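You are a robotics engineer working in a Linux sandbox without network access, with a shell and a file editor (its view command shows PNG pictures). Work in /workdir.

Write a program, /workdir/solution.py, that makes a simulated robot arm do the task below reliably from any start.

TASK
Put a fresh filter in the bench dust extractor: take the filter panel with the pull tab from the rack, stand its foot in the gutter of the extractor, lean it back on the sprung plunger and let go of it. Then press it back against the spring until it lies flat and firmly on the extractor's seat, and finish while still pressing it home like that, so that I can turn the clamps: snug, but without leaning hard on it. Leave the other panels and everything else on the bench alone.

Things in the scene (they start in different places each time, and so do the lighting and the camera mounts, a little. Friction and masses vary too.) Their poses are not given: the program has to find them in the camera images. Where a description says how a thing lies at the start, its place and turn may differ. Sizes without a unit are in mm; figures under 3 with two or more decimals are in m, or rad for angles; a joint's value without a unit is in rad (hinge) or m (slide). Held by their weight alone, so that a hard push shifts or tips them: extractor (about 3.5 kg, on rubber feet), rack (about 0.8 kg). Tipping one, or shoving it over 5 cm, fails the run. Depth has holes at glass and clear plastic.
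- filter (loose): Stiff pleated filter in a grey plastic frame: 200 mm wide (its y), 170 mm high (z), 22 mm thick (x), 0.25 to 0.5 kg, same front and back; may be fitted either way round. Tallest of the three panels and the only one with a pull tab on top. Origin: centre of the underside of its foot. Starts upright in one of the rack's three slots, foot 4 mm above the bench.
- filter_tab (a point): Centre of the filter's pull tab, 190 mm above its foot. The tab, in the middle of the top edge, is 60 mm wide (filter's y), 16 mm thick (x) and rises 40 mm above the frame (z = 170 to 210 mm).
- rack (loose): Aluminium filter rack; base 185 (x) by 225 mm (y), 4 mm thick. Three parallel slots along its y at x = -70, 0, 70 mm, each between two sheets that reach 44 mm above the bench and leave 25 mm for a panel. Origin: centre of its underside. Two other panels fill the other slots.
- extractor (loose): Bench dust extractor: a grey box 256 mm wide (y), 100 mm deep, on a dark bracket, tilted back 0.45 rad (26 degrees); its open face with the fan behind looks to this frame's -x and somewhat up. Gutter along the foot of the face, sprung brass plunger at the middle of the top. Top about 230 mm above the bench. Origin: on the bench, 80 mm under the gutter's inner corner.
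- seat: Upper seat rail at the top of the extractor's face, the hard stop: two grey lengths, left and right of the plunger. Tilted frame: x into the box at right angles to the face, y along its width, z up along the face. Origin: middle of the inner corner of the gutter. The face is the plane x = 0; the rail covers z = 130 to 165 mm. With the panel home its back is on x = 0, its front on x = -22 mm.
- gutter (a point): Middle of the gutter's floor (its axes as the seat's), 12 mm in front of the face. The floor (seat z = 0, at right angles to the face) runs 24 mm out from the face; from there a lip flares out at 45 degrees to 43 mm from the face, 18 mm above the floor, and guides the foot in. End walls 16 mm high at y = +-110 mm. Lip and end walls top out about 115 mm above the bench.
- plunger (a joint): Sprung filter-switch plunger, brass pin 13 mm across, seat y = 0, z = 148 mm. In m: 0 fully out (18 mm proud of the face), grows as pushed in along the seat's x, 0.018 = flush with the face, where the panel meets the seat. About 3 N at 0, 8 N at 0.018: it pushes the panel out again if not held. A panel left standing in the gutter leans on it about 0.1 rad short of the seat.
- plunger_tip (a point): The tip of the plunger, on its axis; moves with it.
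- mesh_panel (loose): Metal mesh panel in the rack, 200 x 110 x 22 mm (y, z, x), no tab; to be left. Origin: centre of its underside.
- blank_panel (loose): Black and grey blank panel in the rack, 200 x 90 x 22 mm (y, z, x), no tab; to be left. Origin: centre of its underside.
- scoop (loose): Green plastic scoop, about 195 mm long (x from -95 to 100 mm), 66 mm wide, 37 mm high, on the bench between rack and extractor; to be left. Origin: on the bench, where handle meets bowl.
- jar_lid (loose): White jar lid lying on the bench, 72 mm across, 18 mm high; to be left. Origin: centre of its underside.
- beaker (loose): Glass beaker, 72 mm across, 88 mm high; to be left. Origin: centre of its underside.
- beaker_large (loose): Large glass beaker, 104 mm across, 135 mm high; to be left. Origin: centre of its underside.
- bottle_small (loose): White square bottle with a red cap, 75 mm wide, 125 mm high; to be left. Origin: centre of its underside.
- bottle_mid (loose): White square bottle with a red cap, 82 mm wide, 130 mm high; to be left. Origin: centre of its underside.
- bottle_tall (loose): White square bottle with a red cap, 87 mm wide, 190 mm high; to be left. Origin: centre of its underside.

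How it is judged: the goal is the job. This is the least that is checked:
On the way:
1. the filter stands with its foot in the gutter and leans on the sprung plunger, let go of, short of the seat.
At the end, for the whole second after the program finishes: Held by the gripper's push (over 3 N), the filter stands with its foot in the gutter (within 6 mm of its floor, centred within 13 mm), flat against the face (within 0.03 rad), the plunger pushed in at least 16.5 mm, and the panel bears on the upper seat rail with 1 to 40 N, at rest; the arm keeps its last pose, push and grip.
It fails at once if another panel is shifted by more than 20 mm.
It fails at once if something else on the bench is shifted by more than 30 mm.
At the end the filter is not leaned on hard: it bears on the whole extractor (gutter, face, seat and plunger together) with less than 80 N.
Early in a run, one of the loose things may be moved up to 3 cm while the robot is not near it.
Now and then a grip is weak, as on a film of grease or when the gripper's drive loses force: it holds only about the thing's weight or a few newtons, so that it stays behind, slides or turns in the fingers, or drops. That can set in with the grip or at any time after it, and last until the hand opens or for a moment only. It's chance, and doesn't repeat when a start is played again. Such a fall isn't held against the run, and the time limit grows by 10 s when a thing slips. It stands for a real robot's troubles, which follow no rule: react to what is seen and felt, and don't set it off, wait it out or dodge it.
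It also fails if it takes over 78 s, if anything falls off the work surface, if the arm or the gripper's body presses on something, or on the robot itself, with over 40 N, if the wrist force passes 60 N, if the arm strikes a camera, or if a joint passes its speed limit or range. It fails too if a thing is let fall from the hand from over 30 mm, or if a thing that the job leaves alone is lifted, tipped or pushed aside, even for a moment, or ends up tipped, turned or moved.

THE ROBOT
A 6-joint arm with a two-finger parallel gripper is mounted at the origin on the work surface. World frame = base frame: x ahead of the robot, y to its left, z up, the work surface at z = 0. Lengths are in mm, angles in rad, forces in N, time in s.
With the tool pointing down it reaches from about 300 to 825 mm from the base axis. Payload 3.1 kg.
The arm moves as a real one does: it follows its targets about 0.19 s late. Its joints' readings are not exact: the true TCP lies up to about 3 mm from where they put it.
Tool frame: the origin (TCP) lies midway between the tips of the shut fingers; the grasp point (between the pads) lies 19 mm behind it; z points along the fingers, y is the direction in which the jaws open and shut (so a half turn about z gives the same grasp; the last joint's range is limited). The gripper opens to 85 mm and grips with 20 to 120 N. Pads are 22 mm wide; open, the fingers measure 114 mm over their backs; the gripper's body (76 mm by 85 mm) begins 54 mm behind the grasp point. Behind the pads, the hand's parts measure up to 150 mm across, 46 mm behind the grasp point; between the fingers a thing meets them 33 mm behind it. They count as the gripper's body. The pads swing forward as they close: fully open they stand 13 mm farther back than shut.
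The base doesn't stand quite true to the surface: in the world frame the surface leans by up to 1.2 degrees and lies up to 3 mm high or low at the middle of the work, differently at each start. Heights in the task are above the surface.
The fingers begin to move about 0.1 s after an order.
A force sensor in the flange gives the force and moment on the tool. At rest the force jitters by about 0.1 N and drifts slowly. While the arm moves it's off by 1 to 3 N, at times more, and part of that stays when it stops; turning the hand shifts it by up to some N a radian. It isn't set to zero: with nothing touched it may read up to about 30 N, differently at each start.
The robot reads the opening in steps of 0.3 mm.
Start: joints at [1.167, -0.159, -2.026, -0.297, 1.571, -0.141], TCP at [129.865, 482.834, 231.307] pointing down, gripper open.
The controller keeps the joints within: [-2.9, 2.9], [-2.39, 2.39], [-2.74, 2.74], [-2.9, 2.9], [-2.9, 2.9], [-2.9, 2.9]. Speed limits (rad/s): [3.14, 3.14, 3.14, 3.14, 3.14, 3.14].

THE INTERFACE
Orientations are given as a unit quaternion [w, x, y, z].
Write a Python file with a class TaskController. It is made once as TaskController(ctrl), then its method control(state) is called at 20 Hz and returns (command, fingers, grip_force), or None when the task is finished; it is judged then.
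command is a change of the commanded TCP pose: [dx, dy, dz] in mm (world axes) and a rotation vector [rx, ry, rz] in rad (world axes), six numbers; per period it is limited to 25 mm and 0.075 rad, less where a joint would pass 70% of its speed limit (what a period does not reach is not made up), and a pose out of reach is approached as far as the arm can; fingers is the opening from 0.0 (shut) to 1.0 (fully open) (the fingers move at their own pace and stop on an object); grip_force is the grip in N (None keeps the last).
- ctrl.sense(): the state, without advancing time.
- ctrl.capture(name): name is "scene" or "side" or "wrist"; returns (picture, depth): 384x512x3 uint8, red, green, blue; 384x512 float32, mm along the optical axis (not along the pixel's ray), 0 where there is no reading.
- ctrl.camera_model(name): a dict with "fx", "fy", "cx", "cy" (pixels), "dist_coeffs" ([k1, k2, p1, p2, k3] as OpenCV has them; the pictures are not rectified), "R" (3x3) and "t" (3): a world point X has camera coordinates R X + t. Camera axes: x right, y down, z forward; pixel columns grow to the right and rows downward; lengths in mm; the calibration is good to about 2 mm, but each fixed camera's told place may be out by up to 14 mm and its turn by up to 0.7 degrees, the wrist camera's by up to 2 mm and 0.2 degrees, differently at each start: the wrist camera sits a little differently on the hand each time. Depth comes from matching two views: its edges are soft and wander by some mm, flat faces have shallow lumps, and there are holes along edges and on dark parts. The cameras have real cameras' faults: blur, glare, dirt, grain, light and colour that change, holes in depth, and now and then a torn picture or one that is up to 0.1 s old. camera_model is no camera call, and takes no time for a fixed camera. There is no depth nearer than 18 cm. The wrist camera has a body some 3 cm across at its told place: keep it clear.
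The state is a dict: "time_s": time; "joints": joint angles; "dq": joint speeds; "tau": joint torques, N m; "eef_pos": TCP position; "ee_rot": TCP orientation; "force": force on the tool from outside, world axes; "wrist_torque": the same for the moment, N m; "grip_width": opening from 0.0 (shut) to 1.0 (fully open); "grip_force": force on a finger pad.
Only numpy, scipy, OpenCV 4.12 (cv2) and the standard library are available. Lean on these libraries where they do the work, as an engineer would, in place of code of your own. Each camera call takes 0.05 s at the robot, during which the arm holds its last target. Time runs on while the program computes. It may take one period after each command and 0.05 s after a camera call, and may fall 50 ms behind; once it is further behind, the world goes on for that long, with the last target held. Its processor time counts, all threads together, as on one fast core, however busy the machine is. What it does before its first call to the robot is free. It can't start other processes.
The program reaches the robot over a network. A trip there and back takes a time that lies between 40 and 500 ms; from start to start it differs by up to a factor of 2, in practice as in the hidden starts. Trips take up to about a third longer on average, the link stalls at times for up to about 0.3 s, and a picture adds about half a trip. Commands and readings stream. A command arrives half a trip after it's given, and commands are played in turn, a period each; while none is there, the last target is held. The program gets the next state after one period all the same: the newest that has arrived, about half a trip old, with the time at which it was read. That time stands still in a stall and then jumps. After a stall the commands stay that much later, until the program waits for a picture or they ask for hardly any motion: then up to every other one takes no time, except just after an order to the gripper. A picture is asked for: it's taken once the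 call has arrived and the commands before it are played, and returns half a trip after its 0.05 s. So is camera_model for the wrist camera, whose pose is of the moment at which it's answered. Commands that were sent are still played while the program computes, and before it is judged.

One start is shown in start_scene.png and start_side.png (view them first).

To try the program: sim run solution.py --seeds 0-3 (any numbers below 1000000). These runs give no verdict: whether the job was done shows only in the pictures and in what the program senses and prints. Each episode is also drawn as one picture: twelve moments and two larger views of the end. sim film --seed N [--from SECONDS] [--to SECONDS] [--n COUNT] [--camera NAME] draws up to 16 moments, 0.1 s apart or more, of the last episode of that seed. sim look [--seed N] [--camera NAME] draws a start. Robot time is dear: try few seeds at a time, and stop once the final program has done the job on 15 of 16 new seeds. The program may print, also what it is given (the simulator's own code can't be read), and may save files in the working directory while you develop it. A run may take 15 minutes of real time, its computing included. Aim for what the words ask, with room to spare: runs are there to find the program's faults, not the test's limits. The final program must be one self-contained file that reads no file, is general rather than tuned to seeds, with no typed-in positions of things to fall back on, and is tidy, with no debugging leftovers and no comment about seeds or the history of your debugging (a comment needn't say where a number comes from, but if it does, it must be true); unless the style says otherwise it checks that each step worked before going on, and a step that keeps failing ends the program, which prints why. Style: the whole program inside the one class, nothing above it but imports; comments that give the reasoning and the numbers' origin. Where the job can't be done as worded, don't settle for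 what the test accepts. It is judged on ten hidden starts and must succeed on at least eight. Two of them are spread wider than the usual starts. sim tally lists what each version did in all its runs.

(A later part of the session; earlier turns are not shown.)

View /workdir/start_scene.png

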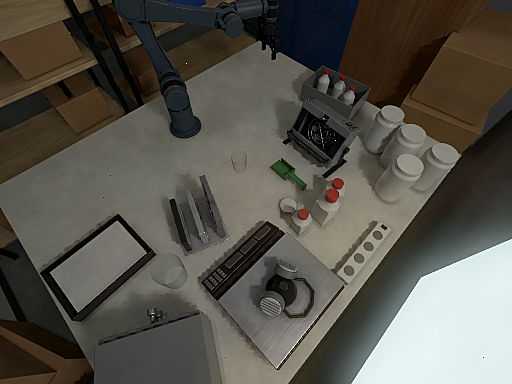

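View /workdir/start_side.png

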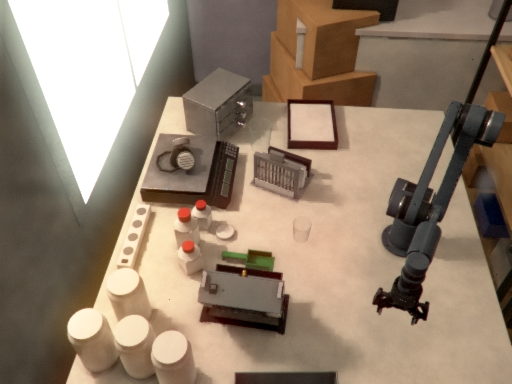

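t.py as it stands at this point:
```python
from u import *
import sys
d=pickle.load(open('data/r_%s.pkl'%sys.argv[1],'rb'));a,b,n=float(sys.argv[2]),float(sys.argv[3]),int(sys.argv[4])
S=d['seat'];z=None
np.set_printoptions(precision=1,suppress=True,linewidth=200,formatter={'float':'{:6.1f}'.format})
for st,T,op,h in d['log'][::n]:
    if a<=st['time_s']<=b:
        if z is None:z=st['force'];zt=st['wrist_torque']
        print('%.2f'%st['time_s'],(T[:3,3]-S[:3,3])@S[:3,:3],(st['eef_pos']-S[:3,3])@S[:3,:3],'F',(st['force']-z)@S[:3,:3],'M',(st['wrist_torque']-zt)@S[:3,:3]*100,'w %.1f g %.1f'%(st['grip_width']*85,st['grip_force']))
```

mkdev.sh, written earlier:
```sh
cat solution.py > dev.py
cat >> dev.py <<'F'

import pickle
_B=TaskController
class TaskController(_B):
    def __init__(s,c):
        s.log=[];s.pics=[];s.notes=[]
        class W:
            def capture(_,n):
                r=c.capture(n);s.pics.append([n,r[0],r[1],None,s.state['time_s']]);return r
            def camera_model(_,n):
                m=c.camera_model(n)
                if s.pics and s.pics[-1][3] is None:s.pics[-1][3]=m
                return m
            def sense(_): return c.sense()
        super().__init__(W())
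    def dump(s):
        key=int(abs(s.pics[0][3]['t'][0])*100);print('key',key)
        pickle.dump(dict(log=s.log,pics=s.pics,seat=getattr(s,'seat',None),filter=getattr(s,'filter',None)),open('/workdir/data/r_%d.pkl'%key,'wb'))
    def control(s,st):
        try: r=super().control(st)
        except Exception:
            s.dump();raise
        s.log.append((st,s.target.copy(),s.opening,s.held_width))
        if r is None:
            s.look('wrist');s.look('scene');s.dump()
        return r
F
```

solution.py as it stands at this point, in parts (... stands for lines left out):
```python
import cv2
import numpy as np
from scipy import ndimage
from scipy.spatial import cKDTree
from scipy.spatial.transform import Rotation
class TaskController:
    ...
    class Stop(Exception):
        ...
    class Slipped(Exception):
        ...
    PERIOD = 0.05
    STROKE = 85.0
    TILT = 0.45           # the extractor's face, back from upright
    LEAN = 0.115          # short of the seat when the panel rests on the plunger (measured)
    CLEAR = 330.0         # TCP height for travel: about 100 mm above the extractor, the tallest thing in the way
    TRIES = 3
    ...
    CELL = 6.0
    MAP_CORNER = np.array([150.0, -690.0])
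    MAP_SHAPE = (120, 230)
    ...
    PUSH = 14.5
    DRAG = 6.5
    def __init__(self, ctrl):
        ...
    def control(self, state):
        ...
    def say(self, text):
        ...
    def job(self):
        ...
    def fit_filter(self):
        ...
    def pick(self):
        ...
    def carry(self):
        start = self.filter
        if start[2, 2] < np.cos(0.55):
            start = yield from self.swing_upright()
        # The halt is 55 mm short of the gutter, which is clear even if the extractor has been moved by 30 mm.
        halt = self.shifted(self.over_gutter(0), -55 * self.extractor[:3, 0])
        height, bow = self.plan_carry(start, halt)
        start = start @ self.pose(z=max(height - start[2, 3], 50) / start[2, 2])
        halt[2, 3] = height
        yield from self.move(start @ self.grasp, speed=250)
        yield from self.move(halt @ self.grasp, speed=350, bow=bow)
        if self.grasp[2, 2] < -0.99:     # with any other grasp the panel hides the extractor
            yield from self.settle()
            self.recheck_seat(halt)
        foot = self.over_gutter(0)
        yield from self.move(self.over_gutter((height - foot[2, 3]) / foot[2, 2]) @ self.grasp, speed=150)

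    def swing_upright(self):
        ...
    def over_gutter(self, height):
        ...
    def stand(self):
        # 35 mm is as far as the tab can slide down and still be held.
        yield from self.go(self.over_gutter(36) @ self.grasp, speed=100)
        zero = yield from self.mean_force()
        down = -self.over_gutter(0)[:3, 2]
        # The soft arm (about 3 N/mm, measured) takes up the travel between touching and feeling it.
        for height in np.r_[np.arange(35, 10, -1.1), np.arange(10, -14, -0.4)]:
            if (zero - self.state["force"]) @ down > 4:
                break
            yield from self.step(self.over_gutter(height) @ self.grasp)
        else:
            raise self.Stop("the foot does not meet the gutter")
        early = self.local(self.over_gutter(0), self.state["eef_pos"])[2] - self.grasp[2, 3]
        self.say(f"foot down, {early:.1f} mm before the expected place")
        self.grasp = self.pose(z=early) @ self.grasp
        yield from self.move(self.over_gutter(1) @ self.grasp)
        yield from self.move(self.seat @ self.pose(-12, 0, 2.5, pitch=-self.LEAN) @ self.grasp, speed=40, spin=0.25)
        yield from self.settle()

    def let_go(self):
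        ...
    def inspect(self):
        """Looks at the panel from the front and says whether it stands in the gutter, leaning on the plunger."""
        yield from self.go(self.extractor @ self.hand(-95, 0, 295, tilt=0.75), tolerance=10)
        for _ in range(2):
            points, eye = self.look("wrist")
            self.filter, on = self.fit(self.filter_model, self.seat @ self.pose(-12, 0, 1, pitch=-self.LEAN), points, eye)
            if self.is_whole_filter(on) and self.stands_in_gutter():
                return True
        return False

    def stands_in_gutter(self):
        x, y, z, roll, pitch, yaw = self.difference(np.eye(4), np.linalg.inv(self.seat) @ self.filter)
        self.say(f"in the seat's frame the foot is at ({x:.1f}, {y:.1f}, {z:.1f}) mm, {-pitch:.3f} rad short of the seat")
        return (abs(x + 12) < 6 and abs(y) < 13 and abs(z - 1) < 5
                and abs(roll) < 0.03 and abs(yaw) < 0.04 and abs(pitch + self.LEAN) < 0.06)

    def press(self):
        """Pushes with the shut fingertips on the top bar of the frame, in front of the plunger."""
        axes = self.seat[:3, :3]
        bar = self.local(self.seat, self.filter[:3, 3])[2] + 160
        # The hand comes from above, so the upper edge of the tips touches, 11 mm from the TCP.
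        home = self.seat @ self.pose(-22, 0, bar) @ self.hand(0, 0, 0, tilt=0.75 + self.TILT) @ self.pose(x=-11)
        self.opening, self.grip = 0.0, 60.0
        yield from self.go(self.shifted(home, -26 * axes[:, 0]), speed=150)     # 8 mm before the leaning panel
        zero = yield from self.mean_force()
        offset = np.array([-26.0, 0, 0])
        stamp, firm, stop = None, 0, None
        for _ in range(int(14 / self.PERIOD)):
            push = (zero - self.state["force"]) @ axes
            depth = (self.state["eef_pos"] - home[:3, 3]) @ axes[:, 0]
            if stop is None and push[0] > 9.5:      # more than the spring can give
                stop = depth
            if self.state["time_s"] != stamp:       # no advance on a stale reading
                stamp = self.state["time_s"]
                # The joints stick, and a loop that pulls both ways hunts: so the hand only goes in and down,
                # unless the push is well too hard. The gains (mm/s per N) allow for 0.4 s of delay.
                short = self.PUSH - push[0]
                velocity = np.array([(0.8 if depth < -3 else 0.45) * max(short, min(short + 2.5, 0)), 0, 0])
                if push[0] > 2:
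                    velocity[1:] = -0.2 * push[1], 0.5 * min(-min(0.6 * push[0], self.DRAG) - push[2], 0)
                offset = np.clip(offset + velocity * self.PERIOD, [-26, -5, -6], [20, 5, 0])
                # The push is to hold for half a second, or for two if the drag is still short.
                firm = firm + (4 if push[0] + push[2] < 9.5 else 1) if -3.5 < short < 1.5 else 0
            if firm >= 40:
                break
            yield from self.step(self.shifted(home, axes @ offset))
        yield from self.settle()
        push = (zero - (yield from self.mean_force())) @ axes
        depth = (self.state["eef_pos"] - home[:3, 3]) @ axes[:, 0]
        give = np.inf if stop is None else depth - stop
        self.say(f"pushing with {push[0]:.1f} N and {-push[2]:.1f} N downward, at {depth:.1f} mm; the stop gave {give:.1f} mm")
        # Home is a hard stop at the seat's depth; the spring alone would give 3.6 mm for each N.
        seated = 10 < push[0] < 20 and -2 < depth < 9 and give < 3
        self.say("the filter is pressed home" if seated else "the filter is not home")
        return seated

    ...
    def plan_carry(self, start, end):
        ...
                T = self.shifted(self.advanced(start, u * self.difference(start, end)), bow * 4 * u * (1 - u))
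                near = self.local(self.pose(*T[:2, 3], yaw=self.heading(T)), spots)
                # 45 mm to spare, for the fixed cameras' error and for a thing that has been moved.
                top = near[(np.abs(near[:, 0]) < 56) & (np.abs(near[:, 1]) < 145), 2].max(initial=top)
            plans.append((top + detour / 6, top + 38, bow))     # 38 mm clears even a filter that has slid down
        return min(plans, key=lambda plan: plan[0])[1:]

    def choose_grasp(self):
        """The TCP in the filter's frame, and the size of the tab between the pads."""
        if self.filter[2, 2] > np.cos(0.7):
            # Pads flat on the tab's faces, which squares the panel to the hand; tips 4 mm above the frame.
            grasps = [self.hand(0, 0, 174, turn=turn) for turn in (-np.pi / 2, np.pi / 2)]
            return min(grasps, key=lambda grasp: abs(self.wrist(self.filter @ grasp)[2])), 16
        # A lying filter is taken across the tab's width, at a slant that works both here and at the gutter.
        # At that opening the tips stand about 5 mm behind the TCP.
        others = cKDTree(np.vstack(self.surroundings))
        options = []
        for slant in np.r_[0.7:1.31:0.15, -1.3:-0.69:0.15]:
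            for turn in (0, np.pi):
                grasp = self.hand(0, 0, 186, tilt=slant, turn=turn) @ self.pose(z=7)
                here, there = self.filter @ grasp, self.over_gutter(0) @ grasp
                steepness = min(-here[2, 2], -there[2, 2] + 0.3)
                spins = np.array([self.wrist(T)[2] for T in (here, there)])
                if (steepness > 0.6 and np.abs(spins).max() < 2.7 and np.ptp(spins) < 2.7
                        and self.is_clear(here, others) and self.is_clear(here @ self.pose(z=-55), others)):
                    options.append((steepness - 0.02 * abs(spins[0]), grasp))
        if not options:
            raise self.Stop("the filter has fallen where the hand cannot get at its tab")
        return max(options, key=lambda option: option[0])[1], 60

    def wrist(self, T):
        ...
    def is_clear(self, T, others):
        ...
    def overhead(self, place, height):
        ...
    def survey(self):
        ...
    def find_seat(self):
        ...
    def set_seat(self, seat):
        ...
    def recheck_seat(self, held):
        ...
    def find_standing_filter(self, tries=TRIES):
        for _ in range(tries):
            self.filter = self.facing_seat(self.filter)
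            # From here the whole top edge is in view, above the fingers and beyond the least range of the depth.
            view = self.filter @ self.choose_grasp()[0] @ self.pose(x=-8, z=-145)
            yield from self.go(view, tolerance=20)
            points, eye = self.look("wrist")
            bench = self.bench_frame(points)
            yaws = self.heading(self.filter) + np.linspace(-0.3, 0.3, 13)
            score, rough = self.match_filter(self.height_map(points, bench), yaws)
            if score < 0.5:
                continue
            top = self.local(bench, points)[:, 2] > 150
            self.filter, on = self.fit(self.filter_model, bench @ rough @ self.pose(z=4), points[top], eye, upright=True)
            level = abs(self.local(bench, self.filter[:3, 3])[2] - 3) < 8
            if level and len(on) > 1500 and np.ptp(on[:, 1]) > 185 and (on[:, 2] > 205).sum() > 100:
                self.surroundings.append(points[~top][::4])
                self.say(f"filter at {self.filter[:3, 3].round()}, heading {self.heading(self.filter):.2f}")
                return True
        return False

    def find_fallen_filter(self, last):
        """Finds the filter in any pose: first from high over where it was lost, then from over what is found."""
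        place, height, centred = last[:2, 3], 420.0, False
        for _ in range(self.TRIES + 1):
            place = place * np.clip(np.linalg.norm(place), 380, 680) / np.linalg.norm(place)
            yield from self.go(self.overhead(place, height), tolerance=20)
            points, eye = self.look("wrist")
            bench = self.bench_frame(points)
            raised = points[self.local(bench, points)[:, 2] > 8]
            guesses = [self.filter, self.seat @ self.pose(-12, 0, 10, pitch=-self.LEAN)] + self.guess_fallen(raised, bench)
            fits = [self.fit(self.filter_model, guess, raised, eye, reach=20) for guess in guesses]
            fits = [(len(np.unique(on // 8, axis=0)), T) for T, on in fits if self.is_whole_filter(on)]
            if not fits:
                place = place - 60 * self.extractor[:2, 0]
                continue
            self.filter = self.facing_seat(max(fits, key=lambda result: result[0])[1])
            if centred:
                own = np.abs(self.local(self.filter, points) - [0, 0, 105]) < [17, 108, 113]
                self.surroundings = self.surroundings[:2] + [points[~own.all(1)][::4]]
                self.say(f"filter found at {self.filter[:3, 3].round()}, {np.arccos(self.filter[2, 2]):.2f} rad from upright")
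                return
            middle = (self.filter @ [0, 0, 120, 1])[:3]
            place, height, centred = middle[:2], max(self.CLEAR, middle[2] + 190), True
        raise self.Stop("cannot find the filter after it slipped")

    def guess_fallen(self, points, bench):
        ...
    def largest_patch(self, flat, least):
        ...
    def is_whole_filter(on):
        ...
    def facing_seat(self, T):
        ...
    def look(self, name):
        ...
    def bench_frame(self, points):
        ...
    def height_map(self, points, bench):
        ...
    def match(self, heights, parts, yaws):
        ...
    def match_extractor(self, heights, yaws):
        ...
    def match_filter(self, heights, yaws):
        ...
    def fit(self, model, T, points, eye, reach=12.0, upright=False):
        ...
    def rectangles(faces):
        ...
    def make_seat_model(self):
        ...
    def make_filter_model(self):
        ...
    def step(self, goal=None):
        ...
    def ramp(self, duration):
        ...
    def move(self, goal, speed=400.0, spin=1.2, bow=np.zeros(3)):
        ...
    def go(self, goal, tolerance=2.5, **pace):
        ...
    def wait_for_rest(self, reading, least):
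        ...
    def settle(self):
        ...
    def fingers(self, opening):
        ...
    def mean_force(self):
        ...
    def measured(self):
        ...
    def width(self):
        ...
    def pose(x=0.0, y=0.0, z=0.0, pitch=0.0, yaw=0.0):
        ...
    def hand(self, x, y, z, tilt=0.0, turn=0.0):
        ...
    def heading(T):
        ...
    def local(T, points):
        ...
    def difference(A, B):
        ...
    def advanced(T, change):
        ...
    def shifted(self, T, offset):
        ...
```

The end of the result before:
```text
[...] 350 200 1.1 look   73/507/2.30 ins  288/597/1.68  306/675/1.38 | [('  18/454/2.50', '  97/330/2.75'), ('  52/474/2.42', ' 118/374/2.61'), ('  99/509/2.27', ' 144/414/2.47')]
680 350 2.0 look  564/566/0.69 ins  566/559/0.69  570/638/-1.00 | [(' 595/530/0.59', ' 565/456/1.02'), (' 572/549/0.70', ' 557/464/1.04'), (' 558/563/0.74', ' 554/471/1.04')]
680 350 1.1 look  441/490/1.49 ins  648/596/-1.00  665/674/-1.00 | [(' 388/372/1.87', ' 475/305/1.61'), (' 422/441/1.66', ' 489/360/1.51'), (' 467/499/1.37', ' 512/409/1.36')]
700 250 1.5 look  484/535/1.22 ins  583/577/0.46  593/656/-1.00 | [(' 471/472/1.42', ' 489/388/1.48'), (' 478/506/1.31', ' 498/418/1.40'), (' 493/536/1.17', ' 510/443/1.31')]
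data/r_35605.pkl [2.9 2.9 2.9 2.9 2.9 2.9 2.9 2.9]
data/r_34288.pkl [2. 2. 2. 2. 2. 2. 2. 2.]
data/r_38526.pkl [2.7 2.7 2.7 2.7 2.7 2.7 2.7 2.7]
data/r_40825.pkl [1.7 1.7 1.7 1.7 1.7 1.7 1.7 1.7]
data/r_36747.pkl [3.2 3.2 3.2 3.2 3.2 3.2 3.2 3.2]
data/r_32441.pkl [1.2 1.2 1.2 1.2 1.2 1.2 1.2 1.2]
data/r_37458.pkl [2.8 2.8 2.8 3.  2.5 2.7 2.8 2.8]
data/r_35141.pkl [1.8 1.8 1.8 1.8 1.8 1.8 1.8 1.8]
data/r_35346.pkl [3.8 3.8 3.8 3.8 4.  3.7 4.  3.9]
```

```bash
cd /workdir; python3 - <<'E'
s=open('solution.py').read()
def rep(a,b):
    global s
    assert s.count(a)==1,a
    s=s.replace(a,b)
rep('''            yield from self.settle()
            self.recheck_seat(halt)
''','''            yield from self.go(halt @ self.grasp, tolerance=12)
            self.recheck_seat(halt)
''')
rep('''            if (zero - self.state["force"]) @ down > 4:
                break
''','''            if (zero - self.state["force"]) @ down > 4:
                yield from self.settle()        # the sensor is off while the arm moves: confirm at rest
                if (zero - self.state["force"]) @ down > 4:
                    break
''')
rep('''        yield from self.go(self.extractor @ self.hand(-95, 0, 295, tilt=0.75), tolerance=10)
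''','''        view = self.extractor @ self.hand(20, 0, 170, tilt=self.press_tilt()) @ self.pose(z=-170)
        yield from self.go(view, tolerance=10)
''')
rep("tilt=0.75 + self.TILT)","tilt=self.press_tilt() + self.TILT)")
rep('''    def choose_grasp(self):''','''    def press_tilt(self):
        """The hand's tilt from upright for pressing: well towards the face, unless that folds the elbow tight."""
        for tilt in (0.75, 0.6, 0.45):
            link_end = self.wrist(self.seat @ self.hand(-52, 0, 150, tilt=tilt + self.TILT))[1]
            # From the shoulder, 234 mm up; 240 mm keeps the elbow about 0.3 rad inside its range.
            if np.linalg.norm(link_end - [0, 0, 234]) > 240:
                break
        return tilt

    def choose_grasp(self):''')
rep('''                short = self.PUSH - push[0]
''','''                # If the stop yields the extractor is rocking, and a lighter push has to do.
                rocking = stop is not None and depth - stop > 1.2 and push[0] + push[2] > 9.5
                short = self.PUSH - 2 * rocking - push[0]
''')
rep("self.pose(x=-8, z=-145)","self.pose(x=-24, z=-170)")
rep("len(on) > 1500 and np.ptp","len(on) > 1200 and np.ptp")
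rep('''                        and self.is_clear(here, others) and self.is_clear(here @ self.pose(z=-55), others)):''',
'''                        and all(self.is_clear(T, others) for T in (here, here @ self.pose(z=-55), there))):''')
rep("place = place - 60 * self.extractor[:2, 0]","place = place - 90 * self.extractor[:2, 0]      # it may be standing edge-on to the camera")
rep('''            place, height, centred = middle[:2], max(self.CLEAR, middle[2] + 190), True
''','''            face = self.filter[:3, 0] * np.sign(self.local(self.filter, eye)[0])
            place, height, centred = (middle + 90 * face)[:2], max(self.CLEAR, middle[2] + 190), True
''')
rep('''        self.say(f"in the seat's frame the foot is at ({x:.1f}, {y:.1f}, {z:.1f}) mm, {-pitch:.3f} rad short of the seat")
        return (abs(x + 12) < 6 and abs(y) < 13 and abs(z - 1) < 5
                and abs(roll) < 0.03 and abs(yaw) < 0.04 and abs(pitch + self.LEAN) < 0.06)
''','''        # Two views disagree by up to 3 mm; a foot caught on the lip, the ledge or an end wall is 8 mm or more off.
        stands = (abs(x + 12) < 6 and abs(y) < 13 and abs(z - 1) < 5
                  and abs(roll) < 0.03 and abs(yaw) < 0.04 and abs(pitch + self.LEAN) < 0.06)
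        self.say(f"the filter {'stands' if stands else 'is not'} in the gutter: foot at ({x:.1f}, {y:.1f}, {z:.1f}) mm "
                 f"in the seat's frame, {-pitch:.3f} rad short of the seat")
        return stands
''')
open('solution.py','w').write(s)
s=open('mkdev.sh').read()
s=s.replace("when=DROP[int(abs(s.pics[0][3]['t'][0])*100)%len(DROP)]*20","when=DROP[0]*20").replace("when+5:","when+DROP[1]:").replace("(r[0],0.45,r[2])","(r[0],DROP[2],r[2])")
open('mkdev.sh','w').write(s)
E
sh mkdev.sh; echo "[0.9,5,.45]" > drop.txt; sim run dev.py --seeds 12;  echo "[5.2,5,.45]" > drop.txt; sim run dev.py --seeds 13; echo "[2.0,1,.21]" > drop.txt; sim run dev.py --seeds 14;  echo "[1.4,5,.45]" > drop.txt; sim run dev.py --seeds 15
```

```text
seed 12: ran (49.26 s, 0.57 s of it while the program computed)
  peaks (forces smoothed over 0.04 s; joint_speed as a share of its limit): {'wrist_N': 18.01, 'joint_speed': 0.43}
  printed:
    [ 7.1 s] seat at [586. 156.  84.], heading 1.38
    [10.3 s] filter at [ 489. -165.    9.], heading 1.66
    [13.7 s] holding the tab, opening 15.1 mm
    [14.5 s] TEST DROP 0.9 at [ 483. -163.  246.]
    [15.3 s] the filter has slipped
    [18.4 s] filter at [ 421. -169.    7.], heading 1.65
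    [22.0 s] holding the tab, opening 15.1 mm
    [32.8 s] foot down, -1.2 mm before the expected place
    [39.1 s] the filter stands in the gutter: foot at (-13.6, -0.0, 0.2) mm in the seat's frame, 0.105 rad short of the seat
    [47.1 s] pushing with 15.6 N and 7.2 N downward, at 3.0 mm; the stop gave 0.4 mm
    [47.1 s] the filter is pressed home
    key 34409
seed 12 drawn, picture: /workdir/pics/film_25_12.png
1 run
seed 13: ran (63.92 s, 0.89 s of it while the program computed)
  peaks (forces smoothed over 0.04 s; joint_speed as a share of its limit): {'wrist_N': 22.77, 'joint_speed': 0.45}
  printed:
    [ 7.1 s] seat at [576. 131.  86.], heading 1.43
    [10.8 s] filter at [ 420. -318.    8.], heading 1.17
    [14.6 s] holding the tab, opening 15.1 mm
    [20.6 s] TEST DROP 5.2 at [583. 171. 296.]
    [22.2 s] foot down, 37.5 mm before the expected place
    [28.7 s] the filter is not in the gutter: foot at (-9.5, 0.7, 18.1) mm in the seat's frame, 0.146 rad short of the seat
    [28.7 s] the filter is not in the gutter: foot at (-10.0, 0.5, 17.8) mm in the seat's frame, 0.146 rad short of the seat
    [34.5 s] filter found at [575. 130. 106.], 0.30 rad from upright
    [34.5 s] the filter is not in the gutter: foot at (-10.1, 1.6, 17.7) mm in the seat's frame, 0.145 rad short of the seat
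    [38.4 s] holding the tab, opening 15.1 mm
    [47.6 s] foot down, -0.9 mm before the expected place
    [53.9 s] the filter stands in the gutter: foot at (-12.0, -1.1, 0.3) mm in the seat's frame, 0.115 rad short of the seat
    [61.8 s] pushing with 16.6 N and 7.4 N downward, at 2.9 mm; the stop gave 0.4 mm
    [61.8 s] the filter is pressed home
    key 33871
seed 13 drawn, picture: /workdir/pics/film_26_13.png
1 run
seed 14: ran (60.09 s, 0.82 s of it while the program computed)
  peaks (forces smoothed over 0.04 s; joint_speed as a share of its limit): {'wrist_N': 19.13, 'joint_speed': 0.44}
  printed:
    [ 6.7 s] seat at [629. 272.  81.], heading 1.79
    [10.7 s] filter at [ 407. -285.    7.], heading 1.16
    [14.0 s] holding the tab, opening 15.1 mm
    [16.0 s] TEST DROP 2.0 at [ 407. -268.  402.]
    [16.5 s] the filter has slipped
    [22.4 s] filter found at [ 536. -194.   13.], 1.57 rad from upright
    [22.4 s] the filter is not in the gutter: foot at (-359.6, 194.0, -251.5) mm in the seat's frame, -1.085 rad short of the seat
    [27.9 s] holding the tab, opening 56.1 mm
    [42.0 s] foot down, -3.5 mm before the expected place
    [49.6 s] the filter stands in the gutter: foot at (-10.8, -0.3, 0.2) mm in the seat's frame, 0.121 rad short of the seat
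    [58.2 s] pushing with 15.8 N and 9.5 N downward, at 3.2 mm; the stop gave 0.4 mm
    [58.2 s] the filter is pressed home
    key 38053
seed 14 drawn, picture: /workdir/pics/film_27_14.png
1 run
seed 15: ran (59.12 s, 0.84 s of it while the program computed)
  peaks (forces smoothed over 0.04 s; joint_speed as a share of its limit): {'wrist_N': 16.79, 'joint_speed': 0.39}
  printed:
    [ 6.5 s] seat at [599. 327.  91.], heading 1.30
    [ 9.7 s] filter at [ 471. -156.    5.], heading 1.53
    [13.3 s] holding the tab, opening 15.1 mm
    [14.6 s] TEST DROP 1.4 at [ 469. -158.  329.]
    [15.4 s] the filter has slipped
    [25.6 s] filter found at [ 427. -112.    6.], 0.03 rad from upright
    [25.6 s] the filter is not in the gutter: foot at (-388.5, 49.8, -275.5) mm in the seat's frame, 0.462 rad short of the seat
    [29.3 s] holding the tab, opening 15.1 mm
    [39.8 s] foot down, -5.6 mm before the expected place
    [45.9 s] the filter stands in the gutter: foot at (-12.3, -2.3, -0.5) mm in the seat's frame, 0.116 rad short of the seat
    [57.1 s] pushing with 14.9 N and 5.0 N downward, at 4.0 mm; the stop gave 0.4 mm
    [57.1 s] the filter is pressed home
    key 39082
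seed 15 drawn, picture: /workdir/pics/film_28_15.png
1 run
```

View /workdir/pics/film_25_12.png

```bash
cd /workdir; python3 t.py 39082 48 58 6; python3 t.py 39082 37 42 4; sed -n 1,290p solution.py; awk 'length>125' solution.py
```

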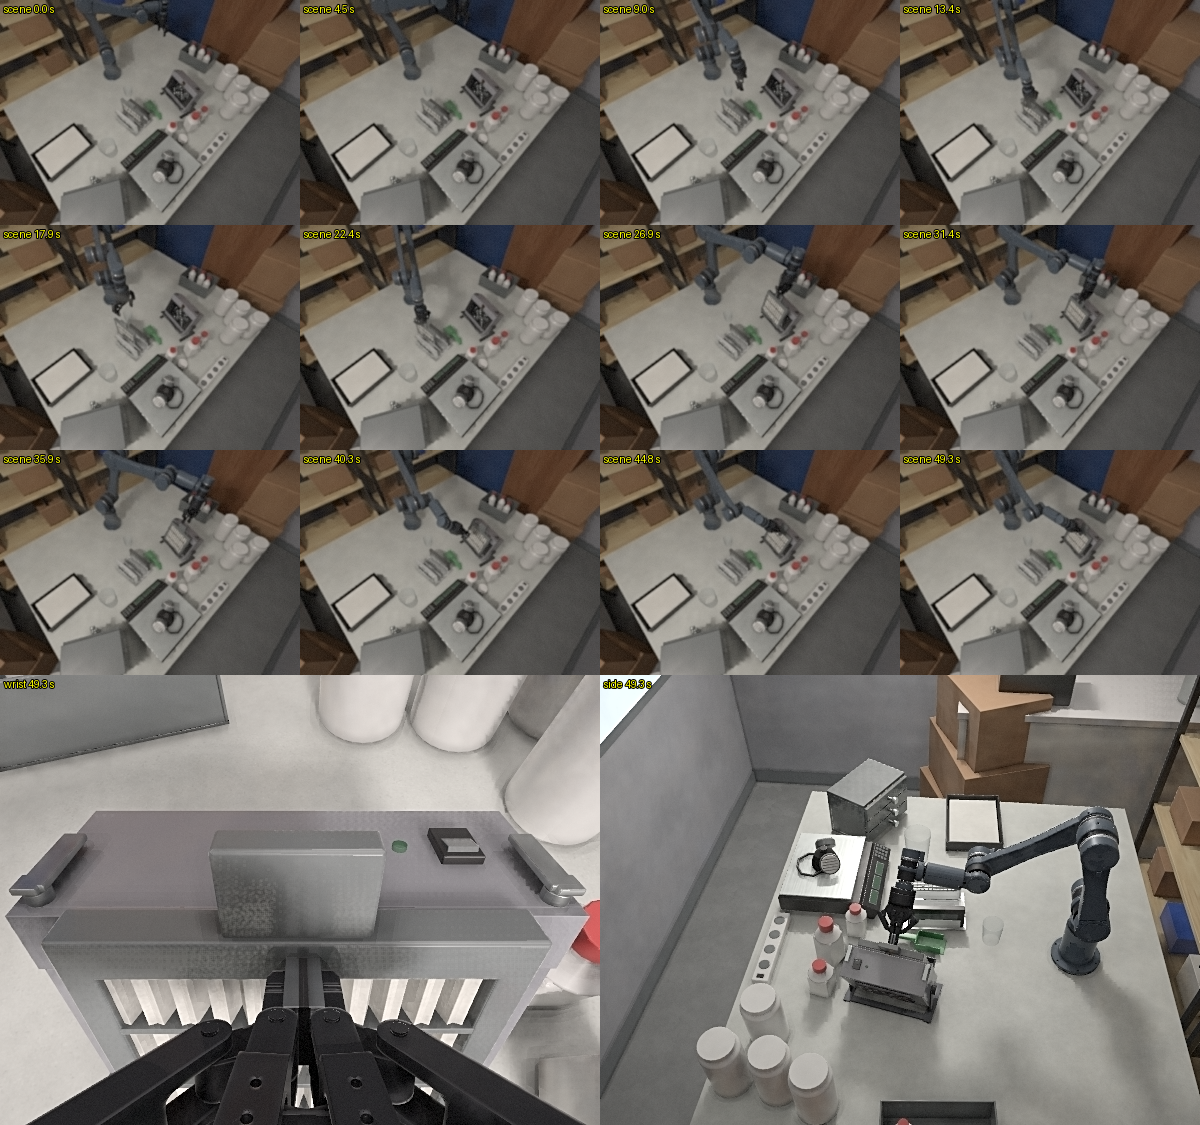

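```text
48.11 [ -52.0   -0.0  149.2] [ -52.3    0.4  149.2] F [   0.0    0.0    0.0] M [   0.0    0.0    0.0] w 0.0 g 0.0
48.40 [ -52.0   -0.0  149.2] [ -52.0    0.3  149.3] F [   0.3   -0.1   -0.1] M [   0.1    0.5    0.9] w 0.0 g 0.0
48.72 [ -49.7   -0.0  149.2] [ -51.9    0.3  149.3] F [   0.2    0.1   -0.4] M [   0.0    1.2    0.1] w 0.0 g 0.0
49.02 [ -46.2   -0.0  149.2] [ -50.5    0.3  149.4] F [  -0.1   -0.1   -0.3] M [  -1.0    1.1   -0.8] w 0.0 g 0.0
49.32 [ -42.7   -0.0  149.2] [ -47.2    0.3  149.3] F [  -0.0   -0.3   -0.8] M [   0.8   -0.7    1.5] w 0.0 g 0.0
49.60 [ -39.3   -0.0  149.2] [ -43.9    0.3  149.3] F [  -0.2    0.3   -0.4] M [  -1.0   -0.8    0.8] w 0.0 g 0.0
49.91 [ -36.1    0.0  149.1] [ -40.7    0.1  149.5] F [  -2.6    1.5   -0.3] M [   4.4   11.2   20.2] w -0.0 g 1.2
50.22 [ -33.4    0.1  148.9] [ -37.3    0.1  149.8] F [  -3.4    1.5    0.9] M [   6.5   -1.4   21.5] w -0.0 g 1.6
50.50 [ -30.9    0.2  148.8] [ -34.7    0.1  149.9] F [  -4.0    1.2    2.1] M [   6.9  -23.3   21.9] w -0.0 g 1.9
50.82 [ -28.5    0.3  148.8] [ -32.1    0.1  150.0] F [  -4.5    1.3    3.2] M [   5.4  -44.4   21.9] w -0.0 g 2.2
51.12 [ -26.3    0.4  148.8] [ -29.8    0.0  150.1] F [  -5.5    1.8    3.3] M [   7.7  -45.0   28.6] w -0.0 g 2.4
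51.41 [ -24.8    0.5  148.8] [ -27.8    0.0  150.2] F [  -5.5    2.1    3.2] M [  11.0  -37.2   36.3] w -0.0 g 2.7
51.72 [ -23.6    0.6  148.8] [ -26.2   -0.1  150.3] F [  -5.8    2.6    3.2] M [  11.9  -34.2   41.5] w -0.0 g 2.8
52.02 [ -22.5    0.8  148.8] [ -25.3   -0.2  150.3] F [  -5.9    2.5    3.2] M [  15.1  -28.9   46.1] w -0.0 g 2.9
52.32 [ -21.3    0.9  148.7] [ -24.4   -0.3  150.3] F [  -6.0    3.0    3.4] M [  15.3  -29.0   49.3] w -0.0 g 3.1
52.58 [ -20.2    1.1  148.7] [ -23.7   -0.4  150.3] F [  -6.5    3.3    3.5] M [  16.5  -29.1   53.9] w -0.0 g 3.4
52.92 [ -19.2    1.4  148.7] [ -22.8   -0.5  150.4] F [  -7.7    4.2    3.8] M [  24.3  -25.0   72.6] w -0.0 g 3.9
53.21 [ -18.4    1.7  148.5] [ -22.4   -0.8  150.5] F [  -9.4    5.9    4.2] M [  32.4  -19.0  100.6] w -0.0 g 4.9
53.52 [ -18.0    2.1  148.3] [ -22.2   -1.3  150.5] F [ -11.2    7.3    4.4] M [  40.4  -15.1  125.4] w -0.0 g 5.8
53.82 [ -17.7    2.5  148.0] [ -22.1   -1.3  150.6] F [ -13.3    7.7    4.1] M [  44.4    0.3  135.2] w -0.0 g 6.7
54.11 [ -17.6    3.0  147.6] [ -22.0   -1.4  150.6] F [ -14.4    8.2    3.7] M [  47.2   13.7  146.1] w -0.0 g 7.2
54.41 [ -17.6    3.5  147.1] [ -22.0   -1.4  150.7] F [ -14.1    8.4    2.7] M [  48.5   29.2  147.2] w -0.0 g 7.0
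54.69 [ -17.4    4.0  146.5] [ -22.1   -1.7  150.7] F [ -12.5    6.7    1.8] M [  37.6   39.3  117.3] w -0.0 g 6.2
55.01 [ -17.0    4.3  145.8] [ -22.3   -2.2  150.6] F [  -9.6    5.5    1.7] M [  31.2   23.1   95.4] w -0.0 g 4.7
55.31 [ -16.5    4.7  145.2] [ -22.2   -2.3  150.6] F [ -12.0    5.9    1.8] M [  36.5   32.5  107.5] w -0.0 g 5.9
55.62 [ -16.3    4.8  145.0] [ -22.1   -2.3  150.6] F [ -13.2    5.3    3.1] M [  32.8   16.9   97.4] w -0.0 g 6.6
55.88 [ -16.2    5.0  144.5] [ -22.1   -2.3  150.6] F [ -13.4    5.4    3.4] M [  31.9   12.3   95.1] w -0.0 g 6.8
56.22 [ -16.1    5.0  144.1] [ -22.1   -2.2  150.5] F [ -13.4    4.4    4.3] M [  26.9   -0.9   80.3] w -0.0 g 6.8
56.48 [ -16.0    5.0  143.9] [ -22.0   -2.2  150.5] F [ -14.2    4.5    4.7] M [  26.4   -3.0   76.7] w -0.0 g 7.1
56.99 [ -16.0    5.0  143.9] [ -22.0   -2.2  150.5] F [ -14.8    4.4    4.9] M [  25.4   -3.7   76.3] w -0.0 g 7.5
37.00 [ -49.5   -0.0  182.1] [ -51.7    0.4  194.2] F [   0.0    0.0    0.0] M [   0.0    0.0    0.0] w 15.4 g 45.3
37.20 [ -49.2   -0.0  180.6] [ -50.8    0.4  190.0] F [   0.4   -0.2    0.4] M [   0.0   -1.0   -0.3] w 15.4 g 45.3
37.40 [ -48.8   -0.0  179.0] [ -49.9    0.4  185.7] F [   0.1   -0.4    0.0] M [   0.6    0.7    0.0] w 15.4 g 45.3
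37.60 [ -48.5   -0.0  177.4] [ -49.2    0.4  182.5] F [   0.2   -0.8   -0.0] M [   1.4    0.5   -0.8] w 15.4 g 45.3
37.80 [ -48.2   -0.0  175.9] [ -49.0    0.3  180.8] F [  -0.0   -0.2    0.1] M [   1.2   -0.4   -0.9] w 15.4 g 45.3
37.98 [ -47.9   -0.0  174.3] [ -48.7    0.3  179.3] F [  -0.4   -0.5    0.1] M [   1.0   -1.1   -2.0] w 15.4 g 45.3
38.19 [ -47.6   -0.0  172.7] [ -48.4    0.3  177.7] F [  -0.2   -0.4    0.2] M [   5.9   -1.9   -0.8] w 15.4 g 45.3
38.38 [ -47.3   -0.0  171.2] [ -48.1    0.2  176.3] F [   0.0   -0.5    0.2] M [   4.4   -8.5   -2.0] w 15.4 g 45.3
38.59 [ -46.9   -0.0  169.6] [ -47.8    0.2  174.9] F [   0.6    0.0    1.3] M [  -1.7  -27.5   -5.7] w 15.4 g 45.3
38.78 [ -46.6   -0.0  168.0] [ -47.4    0.3  173.7] F [   1.2   -0.5    2.4] M [  -3.1  -47.0   -6.2] w 15.4 g 45.4
39.00 [ -46.5   -0.0  167.2] [ -47.4   -0.1  173.2] F [   0.7   -1.6    6.1] M [ -21.4  -51.4   -6.0] w 15.4 g 45.9
39.58 [ -46.5   -0.0  167.2] [ -45.9    0.8  168.2] F [   0.4   -0.5    9.0] M [  -4.0  -58.2   -8.9] w 15.4 g 55.4
39.79 [ -46.5   -0.0  167.2] [ -45.9    0.8  167.4] F [   1.4    0.6    7.6] M [   9.1  -87.2   -6.4] w 15.4 g 46.5
40.00 [ -46.4    0.0  168.2] [ -46.0    0.7  167.3] F [   1.3    0.6    7.5] M [  15.3  -92.5   -3.1] w 15.4 g 46.5
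40.17 [ -41.6    0.0  168.7] [ -46.0    0.6  167.3] F [   1.5    0.9    7.2] M [  17.9 -102.9   -3.6] w 15.4 g 46.5
40.38 [ -34.8    0.0  169.4] [ -46.9    0.5  167.4] F [   4.4    0.1    1.8] M [   5.0 -178.9   -2.7] w 15.4 g 46.4
40.58 [ -31.3    0.0  169.8] [ -44.1   -0.9  168.8] F [   4.1    0.4    3.5] M [  16.2 -182.9    7.8] w 15.4 g 46.5
40.96 [ -31.3    0.0  169.8] [ -34.9   -1.2  169.7] F [   3.9    0.3    3.5] M [  19.2 -163.8    6.5] w 15.4 g 45.9
41.15 [ -31.3    0.0  169.8] [ -34.3   -1.2  169.8] F [   4.2    0.2    3.0] M [  18.4 -171.9    5.8] w 15.4 g 45.7
41.36 [ -31.3    0.0  169.8] [ -34.2   -1.2  169.8] F [   4.4    0.3    3.0] M [  17.6 -174.2    6.1] w 15.4 g 45.7
41.72 [ -31.3    0.0  169.8] [ -36.0   -3.4  168.7] F [  -0.6    0.0    2.2] M [   2.5   13.3    0.6] w 36.2 g 0.0
41.91 [ -31.3    0.0  169.8] [ -33.5   -1.5  169.3] F [  -1.4   -0.8    2.2] M [  -1.9   18.2   -0.5] w 50.4 g 0.0
import cv2
import numpy as np
from scipy import ndimage
from scipy.spatial import cKDTree
from scipy.spatial.transform import Rotation


class TaskController:
    """Takes the filter from the rack, stands it in the extractor's gutter, lets go and presses it home.

    The fixed cameras only say where to look; every pose that the hand relies on comes from fitting a
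    surface model to the wrist camera's depth. The job is one generator that yields a command per period.
    Poses are 4x4 matrices in mm and rad. Sizes are the task's unless a comment says otherwise.
    """

    class Stop(Exception):
        """The job cannot go on."""

    class Slipped(Exception):
        """The filter is not in the fingers."""

    PERIOD = 0.05
    STROKE = 85.0
    TILT = 0.45           # the extractor's face, back from upright
    LEAN = 0.115          # short of the seat when the panel rests on the plunger (measured)
    CLEAR = 330.0         # TCP height for travel: about 100 mm above the extractor, the tallest thing in the way
    TRIES = 3

    # Height maps cover the bench in front of the robot.
    CELL = 6.0
    MAP_CORNER = np.array([150.0, -690.0])
    MAP_SHAPE = (120, 230)

    # Measured: the spring gives way to 6.5 N at the top bar, and the extractor starts to rock onto its rear
    # feet when the push into the face exceeds the drag down the face by about 11 N. So the fingers push with
    # 14.5 N, which leaves 7 to 8 N on the rail, and drag down with 6.5 N, which also holds the foot in the gutter.
    PUSH = 14.5
    DRAG = 6.5

    def __init__(self, ctrl):
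        self.ctrl = ctrl
        self.state = None
        self.target = None          # the commanded TCP pose
        self.opening = self.STROKE
        self.grip = 60.0
        self.held_width = None      # the opening while the filter is held
        self.grasp = None           # the TCP in the filter's frame
        self.filter = None
        self.extractor = None       # on the bench, level
        self.seat = None
        self.heights = None         # the bench as it was at the start
        self.surroundings = []      # wrist-camera points of the extractor and the rack
        self.rays = {}
        self.seat_model = self.make_seat_model()
        self.filter_model = self.make_filter_model()
        self.script = self.job()

    def control(self, state):
        self.state = state
        try:
            return next(self.script)
        except StopIteration:
            return None
        except self.Stop as why:
            self.say(f"STOPPED: {why}")
            return None

    def say(self, text):
        print(f"[{self.state['time_s']:4.1f} s] {text}")

    # ------------------------------------------------------------------------------------------- the job

    def job(self):
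        self.target = self.measured()
        self.survey()
        # The first reading is some mm off the commanded pose; ending this move on the readings removes that.
        yield from self.go(self.shifted(self.target, [0, 0, self.CLEAR - self.target[2, 3]]))
        yield from self.find_seat()
        if not (yield from self.find_standing_filter()):
            raise self.Stop("cannot make out the filter in the rack")
        for _ in range(self.TRIES + 1):
            if (yield from self.fit_filter()):
                break
        else:
            raise self.Stop("the filter does not get to stand in the gutter")
        for _ in range(self.TRIES):
            if (yield from self.press()):
                return
            yield from self.move(self.target @ self.pose(z=-50), speed=60)
            if not (yield from self.inspect()):
                raise self.Stop("the filter has left its place in the gutter")
        raise self.Stop("the filter does not go home on the seat")

    def fit_filter(self):
        """One try at standing the filter in the gutter. If it fails, self.filter is where the filter is now."""
        try:
            yield from self.pick()
            yield from self.carry()
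            yield from self.stand()
        except self.Slipped:
            self.say("the filter has slipped")
        last = self.measured() @ np.linalg.inv(self.grasp)
        yield from self.let_go()
        if np.linalg.norm(last[:2, 3] - self.seat[:2, 3]) < 60:
            if (yield from self.inspect()):
                return True
        elif np.linalg.norm(last[:2, 3] - self.filter[:2, 3]) < 30 and self.filter[2, 2] > 0.99:
            if (yield from self.find_standing_filter(tries=1)):
                return False
        yield from self.find_fallen_filter(last)
        return self.stands_in_gutter()

    def pick(self):
        self.grasp, across = self.choose_grasp()
        # Held by its narrow sides, the tab has only the pads' friction against turning, so it gets full force.
        self.opening, self.grip = (50.0, 60.0) if across == 16 else (self.STROKE, 120.0)
        goal = self.filter @ self.grasp
        above = goal @ self.pose(z=-55)
        if self.filter[2, 2] < 0.99:
            yield from self.move(self.shifted(above, [0, 0, max(self.CLEAR - 30 - above[2, 3], 0)]))
        yield from self.move(above)
        yield from self.go(goal, speed=120)
        yield from self.fingers(0.0)
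        if abs(self.width() - across) > 5:
            raise self.Slipped
        self.held_width = self.width()
        self.say(f"holding the tab, opening {self.held_width:.1f} mm")

    def carry(self):
        start = self.filter
        if start[2, 2] < np.cos(0.55):
            start = yield from self.swing_upright()
        # The halt is 55 mm short of the gutter, which is clear even if the extractor has been moved by 30 mm.
        halt = self.shifted(self.over_gutter(0), -55 * self.extractor[:3, 0])
        height, bow = self.plan_carry(start, halt)
        start = start @ self.pose(z=max(height - start[2, 3], 50) / start[2, 2])
        halt[2, 3] = height
        yield from self.move(start @ self.grasp, speed=250)
        yield from self.move(halt @ self.grasp, speed=350, bow=bow)
        if self.grasp[2, 2] < -0.99:     # with any other grasp the panel hides the extractor
            yield from self.go(halt @ self.grasp, tolerance=12)
            self.recheck_seat(halt)
        foot = self.over_gutter(0)
        yield from self.move(self.over_gutter((height - foot[2, 3]) / foot[2, 2]) @ self.grasp, speed=150)

    def swing_upright(self):
        """Raises a fallen filter about its foot, so that what it lies on keeps bearing its weight."""
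        axis = np.cross(self.filter[:3, 2], [0, 0, 1])
        turn = axis / np.linalg.norm(axis) * np.arccos(self.filter[2, 2])
        for u in self.ramp(3.0):
            upright = self.advanced(self.filter, np.r_[0, 0, 3 * u, turn * u])
            yield from self.step(upright @ self.grasp)
        return upright

    def over_gutter(self, height):
        """The filter's pose with its foot this far up the straight line along which it goes into the gutter.

        At 0.2 rad short of the seat the back clears the plunger by 14 mm and the ledge of the lower rail by
        6 mm. The line is the filter's own axis, so it is just as good for a filter that has slid down.
        """
        return self.seat @ self.pose(-13, 0, 2.2, pitch=-0.2) @ self.pose(z=height)

    def stand(self):
        # 35 mm is as far as the tab can slide down and still be held.
        yield from self.go(self.over_gutter(36) @ self.grasp, speed=100)
        zero = yield from self.mean_force()
        down = -self.over_gutter(0)[:3, 2]
        # The soft arm (about 3 N/mm, measured) takes up the travel between touching and feeling it.
        for height in np.r_[np.arange(35, 10, -1.1), np.arange(10, -14, -0.4)]:
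            if (zero - self.state["force"]) @ down > 4:
                yield from self.settle()        # the sensor is off while the arm moves: confirm at rest
                if (zero - self.state["force"]) @ down > 4:
                    break
            yield from self.step(self.over_gutter(height) @ self.grasp)
        else:
            raise self.Stop("the foot does not meet the gutter")
        early = self.local(self.over_gutter(0), self.state["eef_pos"])[2] - self.grasp[2, 3]
        self.say(f"foot down, {early:.1f} mm before the expected place")
        self.grasp = self.pose(z=early) @ self.grasp
        yield from self.move(self.over_gutter(1) @ self.grasp)
        yield from self.move(self.seat @ self.pose(-12, 0, 2.5, pitch=-self.LEAN) @ self.grasp, speed=40, spin=0.25)
        yield from self.settle()

    def let_go(self):
        """Opens the hand, draws it straight back and brings it upright at travel height."""
        self.held_width = None
        yield from self.fingers(min(max(self.width(), 15) + 35, self.STROKE))
        yield from self.move(self.target @ self.pose(z=-50), speed=200)
        self.opening = self.STROKE
        if self.target[2, 3] < self.CLEAR - 40:
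            yield from self.move(self.shifted(self.target, [0, 0, self.CLEAR - 20 - self.target[2, 3]]))
        if self.target[2, 2] > -0.9:
            yield from self.move(self.overhead(self.target[:2, 3], max(self.CLEAR, self.target[2, 3])))

    def inspect(self):
        """Looks at the panel from the front and says whether it stands in the gutter, leaning on the plunger."""
        view = self.extractor @ self.hand(20, 0, 170, tilt=self.press_tilt()) @ self.pose(z=-170)
        yield from self.go(view, tolerance=10)
        for _ in range(2):
            points, eye = self.look("wrist")
            self.filter, on = self.fit(self.filter_model, self.seat @ self.pose(-12, 0, 1, pitch=-self.LEAN), points, eye)
            if self.is_whole_filter(on) and self.stands_in_gutter():
                return True
        return False

    def stands_in_gutter(self):
        x, y, z, roll, pitch, yaw = self.difference(np.eye(4), np.linalg.inv(self.seat) @ self.filter)
        # Two views disagree by up to 3 mm; a foot caught on the lip, the ledge or an end wall is 8 mm or more off.
        stands = (abs(x + 12) < 6 and abs(y) < 13 and abs(z - 1) < 5
                  and abs(roll) < 0.03 and abs(yaw) < 0.04 and abs(pitch + self.LEAN) < 0.06)
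        self.say(f"the filter {'stands' if stands else 'is not'} in the gutter: foot at ({x:.1f}, {y:.1f}, {z:.1f}) mm "
                 f"in the seat's frame, {-pitch:.3f} rad short of the seat")
        return stands

    def press(self):
        """Pushes with the shut fingertips on the top bar of the frame, in front of the plunger."""
        axes = self.seat[:3, :3]
        bar = self.local(self.seat, self.filter[:3, 3])[2] + 160
        # The hand comes from above, so the upper edge of the tips touches, 11 mm from the TCP.
        home = self.seat @ self.pose(-22, 0, bar) @ self.hand(0, 0, 0, tilt=self.press_tilt() + self.TILT) @ self.pose(x=-11)
        self.opening, self.grip = 0.0, 60.0
        yield from self.go(self.shifted(home, -26 * axes[:, 0]), speed=150)     # 8 mm before the leaning panel
        zero = yield from self.mean_force()
        offset = np.array([-26.0, 0, 0])
        stamp, firm, stop = None, 0, None
        for _ in range(int(14 / self.PERIOD)):
            push = (zero - self.state["force"]) @ axes
            depth = (self.state["eef_pos"] - home[:3, 3]) @ axes[:, 0]
            if stop is None and push[0] > 9.5:      # more than the spring can give
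                stop = depth
            if self.state["time_s"] != stamp:       # no advance on a stale reading
                stamp = self.state["time_s"]
                # The joints stick, and a loop that pulls both ways hunts: so the hand only goes in and down,
                # unless the push is well too hard. The gains (mm/s per N) allow for 0.4 s of delay.
                # If the stop yields the extractor is rocking, and a lighter push has to do.
                rocking = stop is not None and depth - stop > 1.2 and push[0] + push[2] > 9.5
                short = self.PUSH - 2 * rocking - push[0]
                velocity = np.array([(0.8 if depth < -3 else 0.45) * max(short, min(short + 2.5, 0)), 0, 0])
                if push[0] > 2:
                    velocity[1:] = -0.2 * push[1], 0.5 * min(-min(0.6 * push[0], self.DRAG) - push[2], 0)
                offset = np.clip(offset + velocity * self.PERIOD, [-26, -5, -6], [20, 5, 0])
                # The push is to hold for half a second, or for two if the drag is still short.
                firm = firm + (4 if push[0] + push[2] < 9.5 else 1) if -3.5 < short < 1.5 else 0
            if firm >= 40:
                break
            yield from self.step(self.shifted(home, axes @ offset))
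        yield from self.settle()
        push = (zero - (yield from self.mean_force())) @ axes
        depth = (self.state["eef_pos"] - home[:3, 3]) @ axes[:, 0]
        give = np.inf if stop is None else depth - stop
        self.say(f"pushing with {push[0]:.1f} N and {-push[2]:.1f} N downward, at {depth:.1f} mm; the stop gave {give:.1f} mm")
        # Home is a hard stop at the seat's depth; the spring alone would give 3.6 mm for each N.
        seated = 10 < push[0] < 20 and -2 < depth < 9 and give < 3
        self.say("the filter is pressed home" if seated else "the filter is not home")
        return seated

    # ------------------------------------------------------------------------------------------ planning

    def plan_carry(self, start, end):
        """The lowest height for the foot, and the bow of the path towards the robot that allows it."""
        cells = np.argwhere(self.heights > 100)
        spots = np.c_[self.MAP_CORNER + (cells + 0.5) * self.CELL, self.heights[tuple(cells.T)]]
        box = self.local(self.extractor, spots)
        spots = spots[(box[:, 0] < -10) | (np.abs(box[:, 1]) > 165)]
        middle = (start[:3, 3] + end[:3, 3]) * [0.5, 0.5, 0]
        radius = np.linalg.norm(middle)
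        plans = []
        for detour in np.linspace(0, np.clip(radius - 420, 0, 120), 4):
            bow = -detour * middle / radius
            top = 115.0     # the gutter's lip and the other panels
            for u in np.linspace(0, 1, 15):
                T = self.shifted(self.advanced(start, u * self.difference(start, end)), bow * 4 * u * (1 - u))
                near = self.local(self.pose(*T[:2, 3], yaw=self.heading(T)), spots)
                # 45 mm to spare, for the fixed cameras' error and for a thing that has been moved.
                top = near[(np.abs(near[:, 0]) < 56) & (np.abs(near[:, 1]) < 145), 2].max(initial=top)
            plans.append((top + detour / 6, top + 38, bow))     # 38 mm clears even a filter that has slid down
        return min(plans, key=lambda plan: plan[0])[1:]

    def press_tilt(self):
        """The hand's tilt from upright for pressing: well towards the face, unless that folds the elbow tight."""
        for tilt in (0.75, 0.6, 0.45):
            link_end = self.wrist(self.seat @ self.hand(-52, 0, 150, tilt=tilt + self.TILT))[1]
            # From the shoulder, 234 mm up; 240 mm keeps the elbow about 0.3 rad inside its range.
            if np.linalg.norm(link_end - [0, 0, 234]) > 240:
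                break
        return tilt

    def choose_grasp(self):
        """The TCP in the filter's frame, and the size of the tab between the pads."""
        if self.filter[2, 2] > np.cos(0.7):
        self.say(f"pushing with {push[0]:.1f} N and {-push[2]:.1f} N downward, at {depth:.1f} mm; the stop gave {give:.1f} mm")
                self.say(f"filter found at {self.filter[:3, 3].round()}, {np.arccos(self.filter[2, 2]):.2f} rad from upright")
        labels = ndimage.label(ndimage.binary_opening(image, cv2.getStructuringElement(cv2.MORPH_ELLIPSE, (least, least))))[0]
```

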